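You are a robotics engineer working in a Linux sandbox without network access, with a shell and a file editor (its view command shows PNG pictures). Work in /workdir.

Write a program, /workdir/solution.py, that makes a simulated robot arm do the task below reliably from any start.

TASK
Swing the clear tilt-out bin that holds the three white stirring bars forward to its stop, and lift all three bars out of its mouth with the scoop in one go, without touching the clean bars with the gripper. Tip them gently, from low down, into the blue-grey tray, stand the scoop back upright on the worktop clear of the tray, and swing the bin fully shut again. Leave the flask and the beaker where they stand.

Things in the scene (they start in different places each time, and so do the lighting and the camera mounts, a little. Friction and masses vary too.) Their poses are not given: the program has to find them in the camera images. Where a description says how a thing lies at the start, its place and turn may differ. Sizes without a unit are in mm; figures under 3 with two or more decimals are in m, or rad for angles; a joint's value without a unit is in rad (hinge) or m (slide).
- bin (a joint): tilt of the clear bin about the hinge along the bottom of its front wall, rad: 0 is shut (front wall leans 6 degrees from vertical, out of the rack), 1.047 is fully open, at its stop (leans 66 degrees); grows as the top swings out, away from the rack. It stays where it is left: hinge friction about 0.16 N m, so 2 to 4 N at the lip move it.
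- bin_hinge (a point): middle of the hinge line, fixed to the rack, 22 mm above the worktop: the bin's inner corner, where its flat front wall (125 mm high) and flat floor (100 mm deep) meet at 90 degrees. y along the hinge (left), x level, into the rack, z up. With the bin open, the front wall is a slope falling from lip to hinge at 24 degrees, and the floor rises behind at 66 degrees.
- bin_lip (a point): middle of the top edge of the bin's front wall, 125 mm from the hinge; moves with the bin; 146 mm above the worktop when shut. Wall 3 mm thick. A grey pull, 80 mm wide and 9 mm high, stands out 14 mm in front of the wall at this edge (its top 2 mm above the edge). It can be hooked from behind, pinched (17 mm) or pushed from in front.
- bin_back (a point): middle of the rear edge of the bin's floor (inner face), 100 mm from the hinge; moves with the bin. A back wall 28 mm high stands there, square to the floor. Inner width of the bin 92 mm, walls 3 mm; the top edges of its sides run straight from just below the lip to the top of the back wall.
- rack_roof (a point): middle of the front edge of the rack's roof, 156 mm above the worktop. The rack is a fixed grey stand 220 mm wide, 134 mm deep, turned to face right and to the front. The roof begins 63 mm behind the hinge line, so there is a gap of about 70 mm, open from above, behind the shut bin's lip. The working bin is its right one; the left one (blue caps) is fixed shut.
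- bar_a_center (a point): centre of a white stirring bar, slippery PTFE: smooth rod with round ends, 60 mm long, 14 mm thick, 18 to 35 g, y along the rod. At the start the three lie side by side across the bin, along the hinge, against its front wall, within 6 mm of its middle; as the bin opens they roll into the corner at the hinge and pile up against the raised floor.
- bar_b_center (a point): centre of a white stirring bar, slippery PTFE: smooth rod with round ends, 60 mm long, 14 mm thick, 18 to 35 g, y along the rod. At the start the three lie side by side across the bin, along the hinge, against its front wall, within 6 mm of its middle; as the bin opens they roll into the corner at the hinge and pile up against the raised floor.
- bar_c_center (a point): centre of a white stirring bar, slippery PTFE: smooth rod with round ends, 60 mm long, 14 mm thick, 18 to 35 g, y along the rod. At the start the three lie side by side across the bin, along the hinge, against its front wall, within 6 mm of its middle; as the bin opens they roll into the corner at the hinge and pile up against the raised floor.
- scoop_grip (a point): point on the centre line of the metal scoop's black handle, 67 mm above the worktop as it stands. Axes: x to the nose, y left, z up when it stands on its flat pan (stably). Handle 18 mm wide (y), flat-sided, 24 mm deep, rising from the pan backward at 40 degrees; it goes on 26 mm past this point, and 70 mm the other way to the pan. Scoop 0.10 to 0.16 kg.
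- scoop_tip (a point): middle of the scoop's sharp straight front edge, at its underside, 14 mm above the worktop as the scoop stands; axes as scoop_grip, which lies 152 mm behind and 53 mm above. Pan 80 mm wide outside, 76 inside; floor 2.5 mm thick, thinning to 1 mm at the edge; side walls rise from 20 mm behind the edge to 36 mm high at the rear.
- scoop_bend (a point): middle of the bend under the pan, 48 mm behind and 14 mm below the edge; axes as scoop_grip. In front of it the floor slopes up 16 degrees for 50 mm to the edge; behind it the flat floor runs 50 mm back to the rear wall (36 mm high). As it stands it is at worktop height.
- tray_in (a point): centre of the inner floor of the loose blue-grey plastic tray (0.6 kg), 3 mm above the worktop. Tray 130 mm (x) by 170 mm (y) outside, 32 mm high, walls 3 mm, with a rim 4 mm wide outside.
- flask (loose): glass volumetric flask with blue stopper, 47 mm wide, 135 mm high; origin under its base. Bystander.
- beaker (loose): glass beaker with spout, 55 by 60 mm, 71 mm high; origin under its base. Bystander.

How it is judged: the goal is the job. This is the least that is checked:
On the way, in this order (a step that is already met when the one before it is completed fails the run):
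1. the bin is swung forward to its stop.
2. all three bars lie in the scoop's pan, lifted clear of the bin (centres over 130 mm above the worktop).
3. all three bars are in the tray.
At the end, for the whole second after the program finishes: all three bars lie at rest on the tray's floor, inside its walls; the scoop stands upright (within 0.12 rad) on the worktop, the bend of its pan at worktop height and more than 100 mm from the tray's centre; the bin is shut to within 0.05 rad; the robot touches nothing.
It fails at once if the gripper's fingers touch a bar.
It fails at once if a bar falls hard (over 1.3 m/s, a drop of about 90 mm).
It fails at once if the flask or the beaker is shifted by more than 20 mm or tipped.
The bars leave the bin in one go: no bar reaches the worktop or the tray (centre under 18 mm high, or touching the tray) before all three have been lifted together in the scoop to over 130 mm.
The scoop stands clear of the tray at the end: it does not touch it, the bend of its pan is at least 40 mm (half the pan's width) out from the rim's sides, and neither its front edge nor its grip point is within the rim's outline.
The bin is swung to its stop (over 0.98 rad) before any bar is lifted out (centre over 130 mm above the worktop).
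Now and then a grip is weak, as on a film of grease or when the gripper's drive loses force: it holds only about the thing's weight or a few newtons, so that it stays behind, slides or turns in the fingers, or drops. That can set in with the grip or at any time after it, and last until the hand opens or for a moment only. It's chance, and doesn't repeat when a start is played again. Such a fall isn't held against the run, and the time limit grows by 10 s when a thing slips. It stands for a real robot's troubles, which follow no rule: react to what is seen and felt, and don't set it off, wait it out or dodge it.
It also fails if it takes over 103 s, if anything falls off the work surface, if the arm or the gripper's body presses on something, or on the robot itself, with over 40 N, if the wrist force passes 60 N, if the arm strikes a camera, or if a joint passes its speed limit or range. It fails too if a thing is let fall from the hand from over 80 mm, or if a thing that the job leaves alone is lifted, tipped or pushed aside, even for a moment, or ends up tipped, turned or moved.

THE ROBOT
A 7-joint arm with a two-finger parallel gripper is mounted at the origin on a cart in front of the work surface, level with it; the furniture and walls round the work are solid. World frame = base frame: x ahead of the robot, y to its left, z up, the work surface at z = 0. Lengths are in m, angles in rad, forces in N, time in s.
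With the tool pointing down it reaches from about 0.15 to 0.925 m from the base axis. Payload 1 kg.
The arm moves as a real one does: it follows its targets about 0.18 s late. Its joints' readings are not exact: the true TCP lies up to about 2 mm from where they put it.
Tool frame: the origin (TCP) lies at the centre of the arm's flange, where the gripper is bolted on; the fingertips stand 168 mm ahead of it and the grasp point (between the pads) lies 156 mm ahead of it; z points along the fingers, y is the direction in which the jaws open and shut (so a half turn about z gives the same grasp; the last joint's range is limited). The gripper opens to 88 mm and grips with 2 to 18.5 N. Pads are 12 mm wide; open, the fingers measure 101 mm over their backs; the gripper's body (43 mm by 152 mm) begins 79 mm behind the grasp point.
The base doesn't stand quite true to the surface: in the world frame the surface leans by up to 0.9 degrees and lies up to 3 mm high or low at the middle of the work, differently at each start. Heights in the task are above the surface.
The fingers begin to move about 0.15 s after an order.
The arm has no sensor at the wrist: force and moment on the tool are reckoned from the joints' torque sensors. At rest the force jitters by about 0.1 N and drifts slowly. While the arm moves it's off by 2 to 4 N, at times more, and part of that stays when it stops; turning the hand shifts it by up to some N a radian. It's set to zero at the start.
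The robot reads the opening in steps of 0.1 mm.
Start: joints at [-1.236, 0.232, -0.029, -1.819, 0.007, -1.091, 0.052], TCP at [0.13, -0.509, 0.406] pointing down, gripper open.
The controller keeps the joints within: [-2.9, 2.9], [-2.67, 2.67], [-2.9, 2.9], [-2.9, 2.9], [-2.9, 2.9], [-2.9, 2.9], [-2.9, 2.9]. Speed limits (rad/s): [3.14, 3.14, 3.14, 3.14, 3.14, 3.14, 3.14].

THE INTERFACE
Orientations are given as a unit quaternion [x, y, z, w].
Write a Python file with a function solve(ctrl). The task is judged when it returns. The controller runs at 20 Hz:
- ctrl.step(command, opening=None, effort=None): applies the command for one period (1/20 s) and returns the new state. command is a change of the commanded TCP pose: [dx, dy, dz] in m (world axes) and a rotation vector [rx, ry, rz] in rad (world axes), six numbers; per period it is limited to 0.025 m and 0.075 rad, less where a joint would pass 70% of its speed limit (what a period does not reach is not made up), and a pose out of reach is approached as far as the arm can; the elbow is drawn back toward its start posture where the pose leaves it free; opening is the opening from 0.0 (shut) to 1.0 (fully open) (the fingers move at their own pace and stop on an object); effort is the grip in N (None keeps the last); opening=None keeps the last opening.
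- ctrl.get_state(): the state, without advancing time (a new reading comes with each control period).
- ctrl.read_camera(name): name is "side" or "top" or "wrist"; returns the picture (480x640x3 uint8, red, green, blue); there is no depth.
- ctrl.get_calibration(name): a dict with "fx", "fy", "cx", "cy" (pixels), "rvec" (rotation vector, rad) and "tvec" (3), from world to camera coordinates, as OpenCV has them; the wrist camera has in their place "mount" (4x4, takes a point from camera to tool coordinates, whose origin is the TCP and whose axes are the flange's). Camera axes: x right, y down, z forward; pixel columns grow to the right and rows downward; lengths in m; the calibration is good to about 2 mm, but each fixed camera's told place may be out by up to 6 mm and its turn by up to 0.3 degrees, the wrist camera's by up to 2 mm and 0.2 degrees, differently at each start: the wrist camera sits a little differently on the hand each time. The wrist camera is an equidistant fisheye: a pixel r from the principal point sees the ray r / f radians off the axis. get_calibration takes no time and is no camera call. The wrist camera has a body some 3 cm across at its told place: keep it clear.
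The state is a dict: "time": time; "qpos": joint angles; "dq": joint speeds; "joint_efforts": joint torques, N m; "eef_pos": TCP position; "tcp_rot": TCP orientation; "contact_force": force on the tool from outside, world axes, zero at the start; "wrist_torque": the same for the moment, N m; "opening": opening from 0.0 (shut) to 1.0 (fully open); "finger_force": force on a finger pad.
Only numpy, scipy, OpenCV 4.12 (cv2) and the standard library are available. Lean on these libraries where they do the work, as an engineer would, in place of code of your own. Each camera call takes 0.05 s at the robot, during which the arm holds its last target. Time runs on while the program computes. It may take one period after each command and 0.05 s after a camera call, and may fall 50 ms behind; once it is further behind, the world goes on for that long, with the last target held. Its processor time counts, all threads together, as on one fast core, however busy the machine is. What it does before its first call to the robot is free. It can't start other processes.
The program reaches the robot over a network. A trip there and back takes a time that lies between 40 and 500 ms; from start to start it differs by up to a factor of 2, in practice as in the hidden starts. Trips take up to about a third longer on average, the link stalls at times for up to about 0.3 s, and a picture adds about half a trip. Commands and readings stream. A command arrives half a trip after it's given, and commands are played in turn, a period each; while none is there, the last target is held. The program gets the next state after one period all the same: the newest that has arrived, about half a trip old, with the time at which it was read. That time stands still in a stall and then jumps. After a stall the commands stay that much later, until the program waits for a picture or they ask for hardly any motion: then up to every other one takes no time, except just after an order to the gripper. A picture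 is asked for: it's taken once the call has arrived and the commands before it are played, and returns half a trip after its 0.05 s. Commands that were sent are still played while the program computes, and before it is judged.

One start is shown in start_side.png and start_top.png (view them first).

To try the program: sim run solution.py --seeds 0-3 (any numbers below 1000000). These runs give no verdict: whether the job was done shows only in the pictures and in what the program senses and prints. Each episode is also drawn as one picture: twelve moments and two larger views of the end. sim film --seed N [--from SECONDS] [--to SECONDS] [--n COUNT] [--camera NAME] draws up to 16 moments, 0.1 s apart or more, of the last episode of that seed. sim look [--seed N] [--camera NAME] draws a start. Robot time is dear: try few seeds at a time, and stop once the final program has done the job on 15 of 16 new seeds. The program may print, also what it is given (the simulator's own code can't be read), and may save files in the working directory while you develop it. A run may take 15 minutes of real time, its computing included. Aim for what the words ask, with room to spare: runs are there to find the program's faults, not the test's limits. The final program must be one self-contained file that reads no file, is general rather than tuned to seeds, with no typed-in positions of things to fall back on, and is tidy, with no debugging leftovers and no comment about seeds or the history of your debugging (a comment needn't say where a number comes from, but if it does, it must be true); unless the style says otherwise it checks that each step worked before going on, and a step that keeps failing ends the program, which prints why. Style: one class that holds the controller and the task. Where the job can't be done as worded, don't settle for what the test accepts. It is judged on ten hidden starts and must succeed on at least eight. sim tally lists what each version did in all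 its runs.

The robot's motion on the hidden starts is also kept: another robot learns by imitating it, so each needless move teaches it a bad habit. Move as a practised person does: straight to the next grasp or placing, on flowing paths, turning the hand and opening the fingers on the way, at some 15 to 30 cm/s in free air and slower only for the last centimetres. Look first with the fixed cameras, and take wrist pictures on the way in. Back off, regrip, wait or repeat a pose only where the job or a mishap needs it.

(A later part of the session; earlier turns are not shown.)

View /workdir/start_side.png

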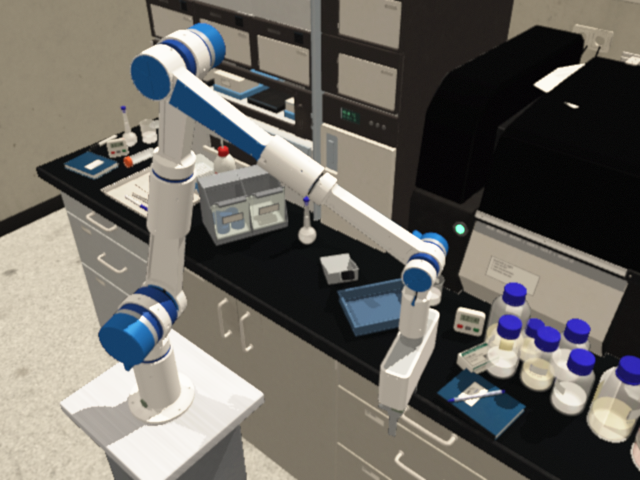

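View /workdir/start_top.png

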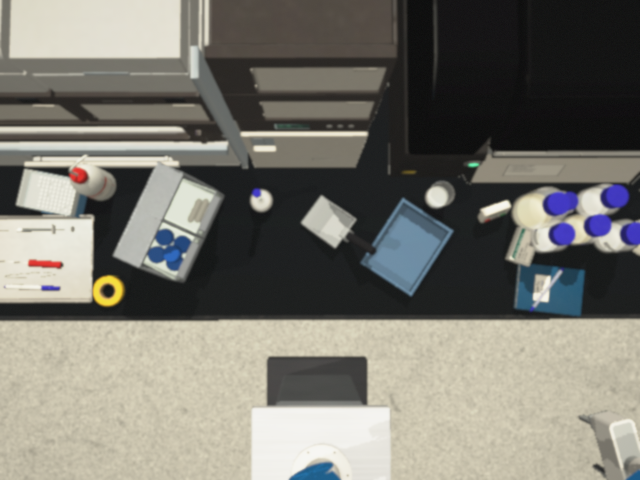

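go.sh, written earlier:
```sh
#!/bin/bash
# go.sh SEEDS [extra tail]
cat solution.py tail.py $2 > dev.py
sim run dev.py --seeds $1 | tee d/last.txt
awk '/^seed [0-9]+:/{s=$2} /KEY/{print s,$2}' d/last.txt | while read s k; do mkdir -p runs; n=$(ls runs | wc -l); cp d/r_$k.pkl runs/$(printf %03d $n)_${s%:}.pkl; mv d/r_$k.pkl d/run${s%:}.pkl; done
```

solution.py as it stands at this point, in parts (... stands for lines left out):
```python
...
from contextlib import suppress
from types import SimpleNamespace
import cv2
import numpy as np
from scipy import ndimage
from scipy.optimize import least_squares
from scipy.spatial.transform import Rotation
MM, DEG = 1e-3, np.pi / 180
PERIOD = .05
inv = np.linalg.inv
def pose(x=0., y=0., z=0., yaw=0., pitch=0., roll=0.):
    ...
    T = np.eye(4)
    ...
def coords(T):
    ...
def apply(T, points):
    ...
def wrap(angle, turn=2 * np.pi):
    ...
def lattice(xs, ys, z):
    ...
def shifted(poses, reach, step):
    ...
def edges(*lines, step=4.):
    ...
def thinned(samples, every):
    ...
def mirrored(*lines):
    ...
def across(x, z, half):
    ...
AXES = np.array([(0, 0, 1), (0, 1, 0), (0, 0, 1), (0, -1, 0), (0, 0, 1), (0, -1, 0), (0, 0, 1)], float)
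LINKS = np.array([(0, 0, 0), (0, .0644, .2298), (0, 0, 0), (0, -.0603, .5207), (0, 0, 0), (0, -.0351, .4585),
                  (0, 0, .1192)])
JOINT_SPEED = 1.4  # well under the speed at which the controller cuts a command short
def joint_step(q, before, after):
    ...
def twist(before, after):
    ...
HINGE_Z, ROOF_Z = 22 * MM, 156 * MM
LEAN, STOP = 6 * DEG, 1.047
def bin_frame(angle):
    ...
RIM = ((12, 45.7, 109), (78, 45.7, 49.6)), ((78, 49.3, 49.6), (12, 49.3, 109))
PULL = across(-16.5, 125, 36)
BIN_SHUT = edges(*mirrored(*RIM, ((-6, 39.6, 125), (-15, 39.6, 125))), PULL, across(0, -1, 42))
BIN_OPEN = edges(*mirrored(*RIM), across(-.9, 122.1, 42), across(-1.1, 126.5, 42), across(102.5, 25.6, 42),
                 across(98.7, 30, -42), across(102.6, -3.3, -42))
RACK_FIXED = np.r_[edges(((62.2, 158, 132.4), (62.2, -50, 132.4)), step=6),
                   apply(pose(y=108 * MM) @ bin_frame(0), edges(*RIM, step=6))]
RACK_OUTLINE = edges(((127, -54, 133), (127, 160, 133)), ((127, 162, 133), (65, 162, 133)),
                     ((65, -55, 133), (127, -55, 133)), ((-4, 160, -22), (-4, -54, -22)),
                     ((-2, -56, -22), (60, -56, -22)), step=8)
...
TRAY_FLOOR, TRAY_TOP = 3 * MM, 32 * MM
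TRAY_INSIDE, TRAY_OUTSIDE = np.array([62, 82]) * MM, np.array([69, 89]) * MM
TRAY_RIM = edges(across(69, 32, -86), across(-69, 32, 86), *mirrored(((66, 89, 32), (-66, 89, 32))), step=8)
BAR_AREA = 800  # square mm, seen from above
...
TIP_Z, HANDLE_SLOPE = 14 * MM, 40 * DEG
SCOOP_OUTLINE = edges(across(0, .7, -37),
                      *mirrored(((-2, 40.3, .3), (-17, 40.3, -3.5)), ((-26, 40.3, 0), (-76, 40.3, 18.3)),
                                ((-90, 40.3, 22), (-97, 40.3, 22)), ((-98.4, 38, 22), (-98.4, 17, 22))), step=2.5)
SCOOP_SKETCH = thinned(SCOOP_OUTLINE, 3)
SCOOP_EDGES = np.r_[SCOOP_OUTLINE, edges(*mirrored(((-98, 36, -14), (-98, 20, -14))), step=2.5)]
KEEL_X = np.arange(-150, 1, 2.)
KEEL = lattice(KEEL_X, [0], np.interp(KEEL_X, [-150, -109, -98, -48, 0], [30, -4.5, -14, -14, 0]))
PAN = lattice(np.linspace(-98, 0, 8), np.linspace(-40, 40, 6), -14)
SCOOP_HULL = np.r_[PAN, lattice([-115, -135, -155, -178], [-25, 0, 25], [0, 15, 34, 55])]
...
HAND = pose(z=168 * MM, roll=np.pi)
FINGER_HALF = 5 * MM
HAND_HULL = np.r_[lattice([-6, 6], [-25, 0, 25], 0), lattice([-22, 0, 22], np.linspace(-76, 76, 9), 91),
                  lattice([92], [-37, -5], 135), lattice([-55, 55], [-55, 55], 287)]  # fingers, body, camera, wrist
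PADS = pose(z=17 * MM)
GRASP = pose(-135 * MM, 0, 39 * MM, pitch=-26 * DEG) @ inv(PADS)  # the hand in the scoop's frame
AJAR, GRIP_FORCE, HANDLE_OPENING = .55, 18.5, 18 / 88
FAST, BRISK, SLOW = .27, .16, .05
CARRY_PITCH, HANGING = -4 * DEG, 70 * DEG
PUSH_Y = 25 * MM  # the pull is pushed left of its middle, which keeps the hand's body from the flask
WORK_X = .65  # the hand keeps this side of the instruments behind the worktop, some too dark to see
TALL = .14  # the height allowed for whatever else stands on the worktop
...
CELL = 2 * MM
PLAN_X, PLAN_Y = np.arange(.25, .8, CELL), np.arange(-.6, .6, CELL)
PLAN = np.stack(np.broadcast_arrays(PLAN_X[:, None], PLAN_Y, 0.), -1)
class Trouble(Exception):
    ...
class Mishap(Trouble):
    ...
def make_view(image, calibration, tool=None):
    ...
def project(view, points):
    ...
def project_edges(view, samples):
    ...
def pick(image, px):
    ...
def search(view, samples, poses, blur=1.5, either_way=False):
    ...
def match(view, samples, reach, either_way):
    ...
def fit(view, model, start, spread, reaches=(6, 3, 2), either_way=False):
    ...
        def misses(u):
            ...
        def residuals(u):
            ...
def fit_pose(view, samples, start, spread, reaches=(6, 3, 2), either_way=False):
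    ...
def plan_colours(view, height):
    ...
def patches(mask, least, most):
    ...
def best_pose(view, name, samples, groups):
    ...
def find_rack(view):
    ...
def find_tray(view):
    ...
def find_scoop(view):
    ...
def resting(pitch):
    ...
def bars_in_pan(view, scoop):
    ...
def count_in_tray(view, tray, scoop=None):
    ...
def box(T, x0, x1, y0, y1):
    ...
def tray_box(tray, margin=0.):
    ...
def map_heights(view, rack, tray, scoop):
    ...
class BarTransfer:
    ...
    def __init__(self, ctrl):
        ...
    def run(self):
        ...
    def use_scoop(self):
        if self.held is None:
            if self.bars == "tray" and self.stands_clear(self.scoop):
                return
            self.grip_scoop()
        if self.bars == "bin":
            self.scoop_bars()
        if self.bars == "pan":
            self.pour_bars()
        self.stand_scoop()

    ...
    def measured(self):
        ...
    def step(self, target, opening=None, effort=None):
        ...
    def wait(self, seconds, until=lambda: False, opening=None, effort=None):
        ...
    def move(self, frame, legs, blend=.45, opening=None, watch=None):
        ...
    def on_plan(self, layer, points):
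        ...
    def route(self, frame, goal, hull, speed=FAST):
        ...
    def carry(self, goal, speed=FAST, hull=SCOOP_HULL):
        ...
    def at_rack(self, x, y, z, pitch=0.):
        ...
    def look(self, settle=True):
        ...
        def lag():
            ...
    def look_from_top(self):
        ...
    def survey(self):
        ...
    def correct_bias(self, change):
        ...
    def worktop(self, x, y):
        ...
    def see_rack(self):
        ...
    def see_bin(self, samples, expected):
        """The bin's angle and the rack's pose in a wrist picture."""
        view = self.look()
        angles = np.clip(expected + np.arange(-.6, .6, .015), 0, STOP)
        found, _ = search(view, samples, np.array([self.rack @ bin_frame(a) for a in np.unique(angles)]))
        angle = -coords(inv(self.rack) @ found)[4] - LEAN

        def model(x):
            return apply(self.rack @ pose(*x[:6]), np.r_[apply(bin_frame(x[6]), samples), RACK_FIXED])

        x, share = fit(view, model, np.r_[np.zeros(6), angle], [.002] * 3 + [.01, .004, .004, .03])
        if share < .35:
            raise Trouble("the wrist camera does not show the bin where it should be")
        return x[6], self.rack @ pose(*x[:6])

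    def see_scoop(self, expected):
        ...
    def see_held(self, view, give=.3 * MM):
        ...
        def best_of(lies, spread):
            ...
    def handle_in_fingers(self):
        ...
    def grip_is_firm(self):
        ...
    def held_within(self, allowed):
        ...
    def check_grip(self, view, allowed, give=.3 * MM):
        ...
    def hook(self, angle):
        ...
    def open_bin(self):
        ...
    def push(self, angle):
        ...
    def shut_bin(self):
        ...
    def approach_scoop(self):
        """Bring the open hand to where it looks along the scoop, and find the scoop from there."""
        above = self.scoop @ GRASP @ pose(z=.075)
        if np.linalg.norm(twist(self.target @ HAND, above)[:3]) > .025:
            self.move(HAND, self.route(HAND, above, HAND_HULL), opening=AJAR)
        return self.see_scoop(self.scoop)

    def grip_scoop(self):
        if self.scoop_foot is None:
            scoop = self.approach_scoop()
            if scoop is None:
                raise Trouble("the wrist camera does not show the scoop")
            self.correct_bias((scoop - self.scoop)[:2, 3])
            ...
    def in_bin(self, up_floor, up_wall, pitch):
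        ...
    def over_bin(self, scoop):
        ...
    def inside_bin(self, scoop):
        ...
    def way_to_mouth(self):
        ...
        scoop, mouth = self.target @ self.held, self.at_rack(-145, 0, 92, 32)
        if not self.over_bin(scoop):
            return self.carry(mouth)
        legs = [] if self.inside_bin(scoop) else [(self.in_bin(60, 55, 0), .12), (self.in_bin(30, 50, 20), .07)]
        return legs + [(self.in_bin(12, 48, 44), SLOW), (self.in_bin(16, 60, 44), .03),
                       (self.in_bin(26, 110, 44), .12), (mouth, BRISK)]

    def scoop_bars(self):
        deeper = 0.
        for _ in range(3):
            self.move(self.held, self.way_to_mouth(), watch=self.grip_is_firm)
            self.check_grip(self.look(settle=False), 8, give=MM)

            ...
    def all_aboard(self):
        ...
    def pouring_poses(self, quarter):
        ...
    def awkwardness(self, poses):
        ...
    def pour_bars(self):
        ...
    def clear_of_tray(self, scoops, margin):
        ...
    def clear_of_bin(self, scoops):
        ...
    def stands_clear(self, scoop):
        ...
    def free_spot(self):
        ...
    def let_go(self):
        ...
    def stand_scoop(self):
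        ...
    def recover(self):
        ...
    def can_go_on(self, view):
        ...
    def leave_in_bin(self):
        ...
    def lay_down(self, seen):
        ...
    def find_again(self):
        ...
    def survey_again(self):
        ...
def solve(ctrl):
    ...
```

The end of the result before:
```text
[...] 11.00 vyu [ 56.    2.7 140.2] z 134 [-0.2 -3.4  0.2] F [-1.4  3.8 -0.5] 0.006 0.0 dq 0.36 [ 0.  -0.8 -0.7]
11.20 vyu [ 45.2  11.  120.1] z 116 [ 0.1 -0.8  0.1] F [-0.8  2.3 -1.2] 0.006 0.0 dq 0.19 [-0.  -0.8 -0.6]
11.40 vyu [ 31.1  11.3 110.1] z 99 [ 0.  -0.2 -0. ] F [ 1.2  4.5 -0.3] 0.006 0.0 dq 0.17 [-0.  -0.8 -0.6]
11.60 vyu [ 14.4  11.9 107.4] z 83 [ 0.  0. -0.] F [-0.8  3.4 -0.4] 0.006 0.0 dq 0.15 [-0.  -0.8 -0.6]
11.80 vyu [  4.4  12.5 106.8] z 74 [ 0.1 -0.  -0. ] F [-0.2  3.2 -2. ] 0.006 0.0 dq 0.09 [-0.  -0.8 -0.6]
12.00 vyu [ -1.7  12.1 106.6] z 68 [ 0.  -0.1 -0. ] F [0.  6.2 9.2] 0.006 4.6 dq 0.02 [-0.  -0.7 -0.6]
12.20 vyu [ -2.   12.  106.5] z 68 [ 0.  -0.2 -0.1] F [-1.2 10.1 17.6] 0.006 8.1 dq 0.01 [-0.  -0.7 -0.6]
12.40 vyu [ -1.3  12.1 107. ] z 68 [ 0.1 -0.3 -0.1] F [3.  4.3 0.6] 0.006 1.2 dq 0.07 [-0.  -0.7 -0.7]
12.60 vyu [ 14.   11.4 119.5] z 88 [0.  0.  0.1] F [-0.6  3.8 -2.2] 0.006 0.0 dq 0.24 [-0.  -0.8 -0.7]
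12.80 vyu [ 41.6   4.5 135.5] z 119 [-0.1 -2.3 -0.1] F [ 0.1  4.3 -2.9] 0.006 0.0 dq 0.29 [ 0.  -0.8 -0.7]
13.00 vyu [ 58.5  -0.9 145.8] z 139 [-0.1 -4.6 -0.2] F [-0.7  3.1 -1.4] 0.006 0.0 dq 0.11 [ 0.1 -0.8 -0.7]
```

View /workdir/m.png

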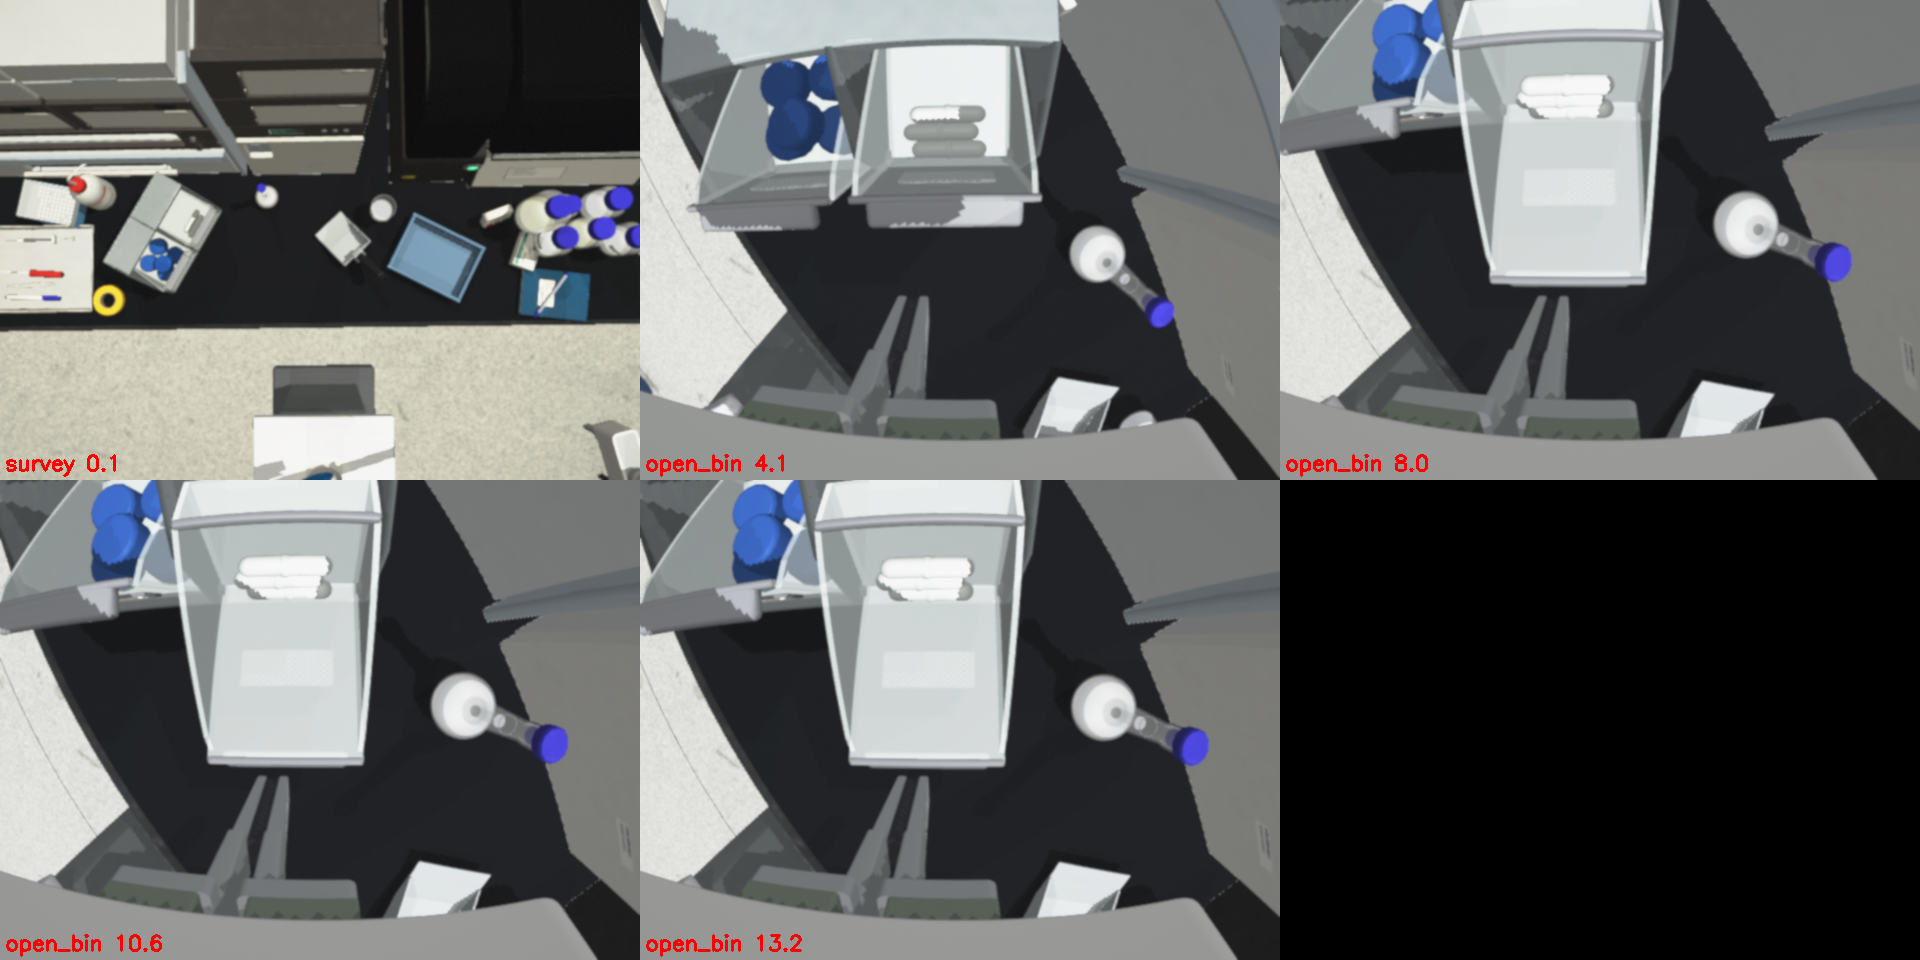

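```bash
cd /workdir && cat > t14.py <<'E'
import sys,pickle,numpy as np,cv2
from solution import *
np.set_printoptions(suppress=True,precision=2,linewidth=170)
def tool(st):
    T=pose(*st['eef_pos']);T[:3,:3]=Rotation.from_quat(st['tcp_rot']).as_matrix();return T
def draw(v,samples,crop,k=3):
    x0,y0,x1,y1=crop
    im=cv2.resize(v.image[y0:y1,x0:x1],None,fx=k,fy=k,interpolation=cv2.INTER_CUBIC)
    for p in project(v,samples[::2]): cv2.circle(im,tuple(np.round((p-(x0,y0)+.5)*k).astype(int)),1,(255,0,0),-1)
    return im
if __name__=='__main__':
  P=pickle.load(open('d/run207.pkl','rb'))['pics']
  v=[make_view(p['im'],p['cal'],tool(p['st'])) for p in P[1:]]
  rack=P[2]['job']['rack']
  print(coords(P[1]['job']['rack'])*[1e3,1e3,1e3,57.3,57.3,57.3],coords(rack)*[1e3,1e3,1e3,57.3,57.3,57.3])
  a=draw(v[0],apply(rack,np.r_[apply(bin_frame(0),BIN_SHUT),RACK_FIXED]),(20,0,440,300))
  b=draw(v[1],apply(rack,np.r_[apply(bin_frame(STOP),BIN_OPEN),RACK_FIXED]),(100,0,400,300))
  cv2.imwrite('m.png',np.hstack([a,b])[...,::-1])
  for ang in np.arange(.9,1.12,.015): print(round(ang,3),search(v[1],BIN_OPEN,np.array([rack@bin_frame(ang)]))[1])
E
python3 t14.py
```

View /workdir/m.png

```text
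[574.1  261.31  22.    59.61   0.     0.  ] [584.15 265.49  25.63  59.96  -0.11   0.34]
0.9 0.37219257092746916
0.915 0.40053800713294735
0.93 0.4110451602646589
0.945 0.42087121476753014
0.96 0.4274406652163446
0.975 0.42009137108054895
0.99 0.41283012442828504
1.005 0.39777774991007697
1.02 0.3966632444996866
1.035 0.3753473116976543
1.05 0.4329279499967202
1.065 0.5113975954408021
1.08 0.4198779657009802
1.095 0.451777281660349
1.11 0.43552432846862554
```

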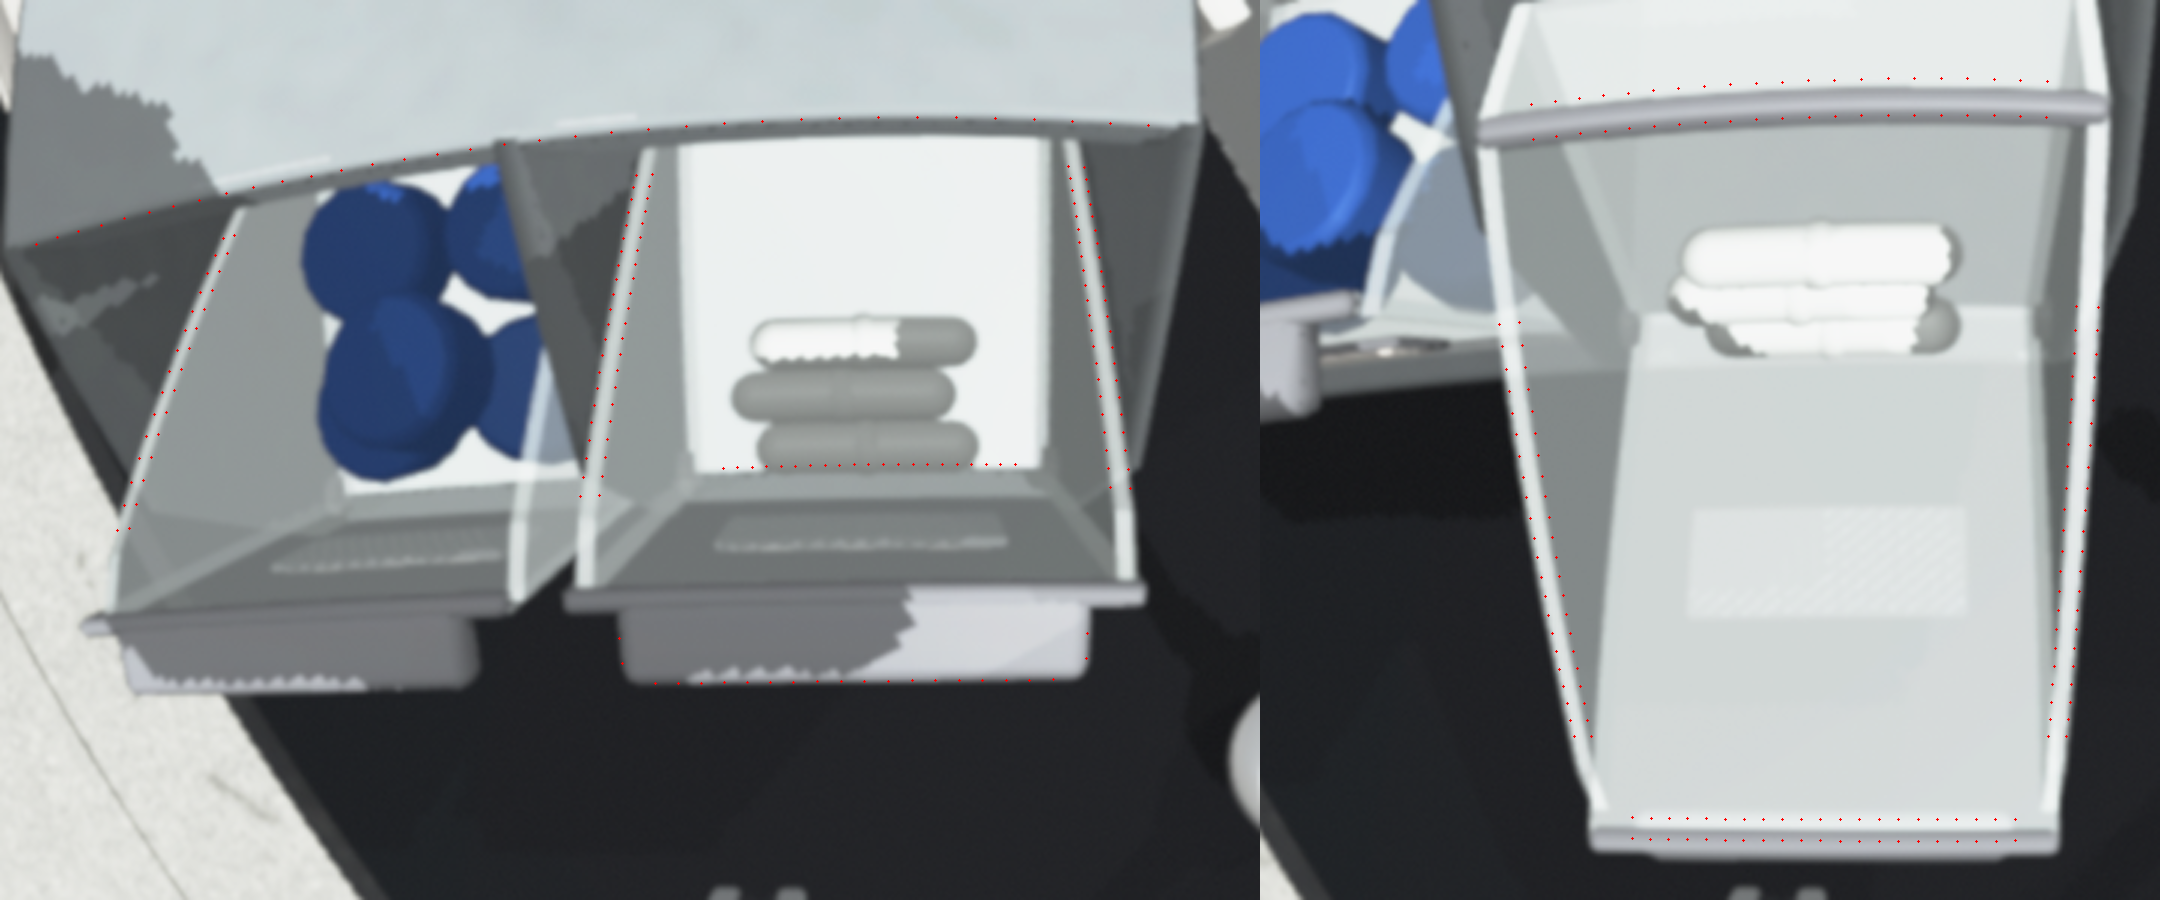

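```bash
cd /workdir && python3 - <<'E'
s=open('solution.py').read()
a=s[s.index("        angles = np.clip(expected + np.arange(-.6"):s.index("        if share < .35:")]
b='''        angles = np.unique(np.clip(expected + np.arange(-.6, .6, .02), 0, STOP))
        poses = shifted([self.rack @ bin_frame(a) for a in angles], .003, .0015)
        found, _ = search(view, thinned(samples, 2), poses)
        angle = -coords(inv(self.rack) @ found)[4] - LEAN

        def model(x):
            return apply(self.rack @ pose(*x[:6]), np.r_[apply(bin_frame(x[6]), samples), RACK_FIXED])

        starts = np.r_[(inv(self.rack) @ found)[:3, 3], 0, 0, 0, angle], np.r_[np.zeros(6), expected]
        x, share = max((fit(view, model, start, [.002] * 3 + [.01, .004, .004, .03]) for start in starts),
                       key=lambda t: t[1])
'''
open('solution_new.py','w').write(s.replace(a,b))
E
cat > t15.py <<'E'
import glob,pickle,numpy as np,cv2,time,sys
import solution as A, solution_new as B
from t14 import tool
np.set_printoptions(suppress=True,precision=1,linewidth=170)
def run(M,p,im,samples,exp,off):
    j=object.__new__(M.BarTransfer); j.rack=p['job']['rack']@M.pose(*off)
    j.look=lambda:M.make_view(im,p['cal'],tool(p['st']))
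    try:
        a,r=j.see_bin(getattr(M,samples),exp); return a,(M.inv(p['job']['rack'])@r)[:3,3]*1e3
    except M.Trouble: return -9,np.zeros(3)
rng=np.random.default_rng(0); res={}
files=sorted(glob.glob('d/run*.pkl'))
for f in files:
    P=pickle.load(open(f,'rb'))['pics']
    o=[p for p in P if p['tag']=='open_bin']; sh=[p for p in P if p['tag']=='shut_bin']
    for kind,ps,samples,exp in(('open',o[1:2],'BIN_OPEN',A.STOP),('shut',sh[-1:],'BIN_SHUT',0.)):
        for p in ps:
            line=f'{f} {kind}'
            for var in range(3):
                im=p['im']
                if var: im=np.clip(cv2.GaussianBlur(im,(0,0),.9)*(1.25 if var==1 else .7),0,255).astype(np.uint8)
                off=rng.normal(0,.001,3)*(var>0)
                for M in(A,B):
                    t=time.time();a,r=run(M,p,im,samples,exp,off); res.setdefault((kind,var,M.__name__),[]).append((a,time.time()-t))
                    if var==0: line+=f'  {a:.3f} {r}'
            if '207' in f: print(line)
for k,v in res.items():
    v=np.array(v); ok=(v[:,0]>A.STOP-.02) if k[0]=='open' else (v[:,0]<.025)&(v[:,0]>-1)
    print(k,ok.sum(),'/',len(v),'range %.3f %.3f'%(v[:,0].min(),v[:,0].max()),'t %.3f'%v[:,1].mean())
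E
python3 t15.py
```

```text
d/run207.pkl open  0.976 [0.9 0.  0.2]  1.043 [-2.2 -0.2  0.9]
('open', 0, 'solution') 24 / 25 range 0.976 1.050 t 0.029
('open', 0, 'solution_new') 25 / 25 range 1.037 1.050 t 0.061
('open', 1, 'solution') 24 / 25 range 1.014 1.049 t 0.028
('open', 1, 'solution_new') 25 / 25 range 1.034 1.049 t 0.060
('open', 2, 'solution') 23 / 25 range 0.960 1.052 t 0.027
('open', 2, 'solution_new') 25 / 25 range 1.038 1.051 t 0.061
('shut', 0, 'solution') 23 / 23 range -0.000 0.004 t 0.026
('shut', 0, 'solution_new') 23 / 23 range -0.001 0.004 t 0.051
('shut', 1, 'solution') 23 / 23 range -0.002 0.003 t 0.027
('shut', 1, 'solution_new') 23 / 23 range -0.002 0.003 t 0.052
('shut', 2, 'solution') 23 / 23 range -0.001 0.003 t 0.026
('shut', 2, 'solution_new') 23 / 23 range -0.001 0.003 t 0.051
```

```bash
cd /workdir && cp solution_new.py solution.py && cat > t16.py <<'E'
import glob,pickle,numpy as np,cv2,time,sys
from solution import *
from t14 import tool
np.set_printoptions(suppress=True,precision=1,linewidth=170)
def job(p,im):
    j=object.__new__(BarTransfer); vars(j).update(p['job'])
    v=make_view(im,p['cal'],tool(p['st']) if p['cam']=='wrist' else None); j.look=lambda settle=True:v; return j,v
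def var(im,k):
    if k==0: return im
    return np.clip(cv2.GaussianBlur(im,(0,0),.8)*(1.25 if k==1 else .75),0,255).astype(np.uint8)
for f in sorted(glob.glob('runs/*_3.pkl'))[:1]:
    for p in [p for p in pickle.load(open(f,'rb'))['pics'] if p['tag']=='shut_bin' and p['cam']=='wrist']:
        try: print(f,'not-shut run',job(p,p['im'])[0].see_bin(BIN_SHUT,0.)[0])
        except Trouble as t: print(t)
for f in sorted(glob.glob('d/run*.pkl')):
    P=pickle.load(open(f,'rb'))['pics']; out=[]
    def tri(p,fn,name,tol):
        r=[]
        for k in range(3):
            try: r.append(fn(*job(p,var(p['im'],k))))
            except Exception as e: r.append(repr(e))
        def d(a,b):
            if isinstance(a,np.ndarray) and isinstance(b,np.ndarray): return round(np.linalg.norm((a-b)[:3,3])*1e3,1)
            return 0 if (not isinstance(a,np.ndarray) and not isinstance(b,np.ndarray) and a==b) else 99
        e=[d(r[0],x) for x in r[1:]]
        if max(e)>tol: out.append((name,e,[x for x in r if not isinstance(x,np.ndarray)]))
    for n,fn in(('rack',find_rack),('tray',find_tray),('scoop',find_scoop)): tri(P[0],lambda j,v:fn(v),n,3)
    def sr(j,v): j.see_rack(); return j.rack
    tri(P[1],sr,'see_rack',1.2)
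    g=[p for p in P if p['tag']=='grip_scoop']
    if g: tri(g[0],lambda j,v:j.see_scoop(j.scoop),'see_scoop',1.2)
    for p in P:
        if p['cam']=='wrist' and p['job'].get('held') is not None:
            tri(p,lambda j,v:j.held if j.see_held(v) else None,'held%s%.0f'%(p['tag'],p['st']['time']),1.2)
    s=[p for p in P if p['tag']=='scoop_bars']
    def ab(j,v):
        j.see_held(v); b=bars_in_pan(v,v.tool@j.held); return bool(len(b)>=3 or len(b)==2 and any(abs(x-73)<5 and abs(t)<=10 for x,t in b)),len(b)>=2
    if len(s)>1: tri(s[-1],ab,'aboard',0)
    s=[p for p in P if p['tag']=='pour_bars']
    def ct(j,v): j.see_held(v); return count_in_tray(v,j.tray,v.tool@j.held)>=3
    if s: tri(s[-1],ct,'count',0)
    print(f,out)
E
python3 t16.py
```

```text
runs/003_3.pkl not-shut run 0.06988642500141001
runs/003_3.pkl not-shut run 0.052766755088669286
runs/003_3.pkl not-shut run 0.03068586425583287
d/run0.pkl [('aboard', [99, 0], [(True, True), (False, False), (True, True)])]
d/run1.pkl [('aboard', [99, 0], [(True, True), (False, False), (True, True)])]
d/run10.pkl [('aboard', [99, 0], [(True, True), (False, False), (True, True)])]
d/run100.pkl [('scoop', [99, np.float64(0.3)], ["Trouble('the top camera does not show the scoop')"]), ('aboard', [99, 0], [(True, True), (False, False), (True, True)])]
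d/run101.pkl [('aboard', [99, 0], [(True, True), (False, False), (True, True)])]
d/run102.pkl [('aboard', [99, 0], [(True, True), (False, True), (True, True)])]
d/run103.pkl [('aboard', [99, 0], [(True, True), (False, False), (True, True)])]
d/run11.pkl []
d/run12.pkl [('aboard', [99, 0], [(True, True), (False, False), (True, True)])]
d/run13.pkl [('aboard', [99, 0], [(True, True), (False, False), (True, True)])]
d/run14.pkl [('aboard', [99, 0], [(True, True), (False, False), (True, True)])]
d/run15.pkl [('tray', [99, np.float64(0.2)], ["Trouble('the top camera does not show the tray')"]), ('aboard', [99, 0], [(True, True), (False, False), (True, True)])]
d/run16.pkl [('heldrecover20', [99, 99], [None, None]), ('heldscoop_bars27', [np.float64(0.1), np.float64(1.9)], []), ('aboard', [99, 0], [(True, True), (False, False), (True, True)])]
d/run17.pkl [('aboard', [99, 0], [(True, True), (False, False), (True, True)])]
d/run18.pkl [('aboard', [99, 0], [(True, True), (False, False), (True, True)])]
d/run19.pkl [('heldrecover26', [np.float64(2.7), np.float64(2.5)], []), ('aboard', [99, 0], [(True, True), (False, False), (True, True)])]
d/run2.pkl [('heldscoop_bars21', [np.float64(2.4), np.float64(2.4)], []), ('aboard', [99, 0], [(True, True), (False, False), (True, True)])]
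d/run207.pkl []
d/run3.pkl [('rack', [np.float64(0.2), np.float64(3.7)], []), ('aboard', [99, 0], [(True, True), (False, False), (True, True)])]
d/run4.pkl [('aboard', [99, 0], [(True, True), (False, False), (True, True)])]
d/run5.pkl [('aboard', [99, 0], [(True, True), (False, False), (True, True)])]
d/run6.pkl [('tray', [np.float64(14.0), np.float64(0.3)], []), ('aboard', [99, 0], [(True, True), (False, False), (True, True)])]
d/run7.pkl [('aboard', [99, 0], [(True, True), (False, False), (True, True)])]
d/run8.pkl [('tray', [99, np.float64(0.2)], ["Trouble('the top camera does not show the tray')"])]
d/run9.pkl [('aboard', [99, 0], [(True, True), (False, False), (True, True)])]
```

```bash
cd /workdir && ./go.sh 207 | sed 's/array//g; s/  */ /g' | grep -v -e KEY -e printed; cat > t17.py <<'E'
import glob,pickle,numpy as np,cv2
from solution import *
from t14 import tool
T=[]
for f in sorted(glob.glob('d/run*.pkl')):
    R=pickle.load(open(f,'rb')); P=R['pics']; s=[p for p in P if p['tag']=='scoop_bars']
    if len(s)<2: continue
    p=s[-1]; j=object.__new__(BarTransfer); vars(j).update(p['job']); v=make_view(p['im'],p['cal'],tool(p['st'])); j.see_held(v)
    xs,ys=np.mgrid[-108:13,-60:61]; pts=np.dstack([xs,ys,np.interp(xs,[-48,0],[-2,10])])*MM
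    pan=pick(v.image,project(v,apply(v.tool@j.held,pts)))
    print(f,np.percentile(pan[28:98,28:92,2],[5,50,95,100]),'top',np.percentile(P[0]['im'][340:,:200],50),bars_in_pan(v,v.tool@j.held))
    t=cv2.resize(pan[::-1,::-1],None,fx=2,fy=2); cv2.putText(t,f[5:-4],(2,20),0,.7,(255,0,0),2); T.append(t)
while len(T)%7: T.append(T[0]*0)
cv2.imwrite('m.png',np.vstack([np.hstack(T[i:i+7]) for i in range(0,len(T),7)])[...,::-1])
E
python3 t17.py | sed 's/np.int64//g'
```

View /workdir/m.png

```text
seed 207: ran (35.77 s, 0.42 s of it while the program computed)
 peaks (forces smoothed over 0.04 s; joint_speed as a share of its limit): {'wrist_N': 10.55, 'joint_speed': 0.38}
 8.2 see_bin (1.043, ([-0.8, -1.9, 0.9]), 0.7)
 10.2 see_scoop (([-6. , -2.3, 5.7]), ([42.7, 0.3, 0.1]), 1.0)
 12.2 see_held (True, ([-0.1, -0.1, 0.2]), ([-0.1, -0.6, 0.1]), 0.98, [])
 13.7 see_held (True, ([-0.4, -0.1, -0.1]), ([-0. , -0.7, 0.1]), 0.97, [])
 19.9 see_held (True, ([-0.2, -0.1, -0. ]), ([ 0. , -3.2, 0.1]), 0.86, [(75, 0), (61, 0)])
 26.1 see_held (True, ([-0.3, -0.1, 0. ]), ([ 0. , -4.2, 0.1]), 0.97, [])
 26.1 pour_bars True
 29.9 see_scoop (([0.5, 0. , 1.3]), ([60. , 0.3, 0.2]), 1.0)
 34.4 see_bin (-0.0, ([-0.8, -0.4, 0.2]), 0.99)
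 DONE
 q6max -0.38 q7min -2.25 q3max 0.50
seed 207 drawn, picture: /workdir/pics/film_68_207.png
1 run
d/run0.pkl [208.95 229.   246.   247.  ] top 194.0 [((73), (0)), ((59), (0))]
d/run1.pkl [212. 229. 244. 245.] top 199.0 [((74), (0)), ((60), (0))]
d/run10.pkl [163. 217. 246. 247.] top 199.0 [((52), (30)), ((39), (20)), ((25), (0))]
d/run100.pkl [187.95 227.   244.   245.  ] top 197.0 [((73), (0)), ((58), (0))]
d/run101.pkl [221. 235. 247. 247.] top 198.0 [((74), (0)), ((60), (0))]
d/run102.pkl [143.95 225.   246.   247.  ] top 179.0 [((51), (0)), ((65), (0)), ((36), (0)), ((81), (0))]
d/run103.pkl [200.95 235.   245.   245.  ] top 198.0 [((73), (0)), ((59), (0))]
d/run11.pkl [148. 177. 238. 242.] top 194.0 [((72), (0)), ((58), (0))]
d/run12.pkl [208. 236. 246. 246.] top 198.0 [((74), (0)), ((59), (0))]
d/run13.pkl [217. 236. 246. 247.] top 192.0 [((74), (0)), ((60), (0))]
d/run14.pkl [217. 236. 247. 247.] top 199.0 [((75), (0)), ((61), (0))]
d/run15.pkl [212. 237. 241. 241.] top 196.0 [((74), (0)), ((60), (0))]
d/run16.pkl [219. 234. 246. 246.] top 197.0 [((74), (0)), ((59), (0))]
d/run17.pkl [190. 226. 243. 245.] top 194.0 [((59), (0)), ((73), (0))]
d/run18.pkl [205. 231. 246. 246.] top 195.0 [((74), (0)), ((60), (0))]
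d/run19.pkl [219. 236. 246. 247.] top 199.0 [((74), (0)), ((60), (0))]
d/run2.pkl [172.95 210.   246.   247.  ] top 192.0 [((73), (0)), ((58), (0))]
d/run207.pkl [190. 236. 247. 247.] top 198.0 [((75), (0)), ((61), (0))]
d/run3.pkl [197.95 234.   244.   246.  ] top 192.0 [((74), (0)), ((60), (0))]
d/run4.pkl [211. 234. 244. 244.] top 197.0 [((74), (0)), ((59), (0))]
d/run5.pkl [214. 233. 243. 243.] top 197.0 [((74), (0)), ((60), (0))]
d/run6.pkl [208. 236. 244. 244.] top 189.0 [((74), (0)), ((59), (0))]
d/run7.pkl [223. 235. 246. 246.] top 199.0 [((74), (0)), ((60), (0))]
d/run8.pkl [170. 237. 246. 246.] top 199.0 [((69), (0)), ((55), (0)), ((42), (0))]
d/run9.pkl [200. 234. 245. 246.] top 191.0 [((73), (0)), ((59), (0))]
```

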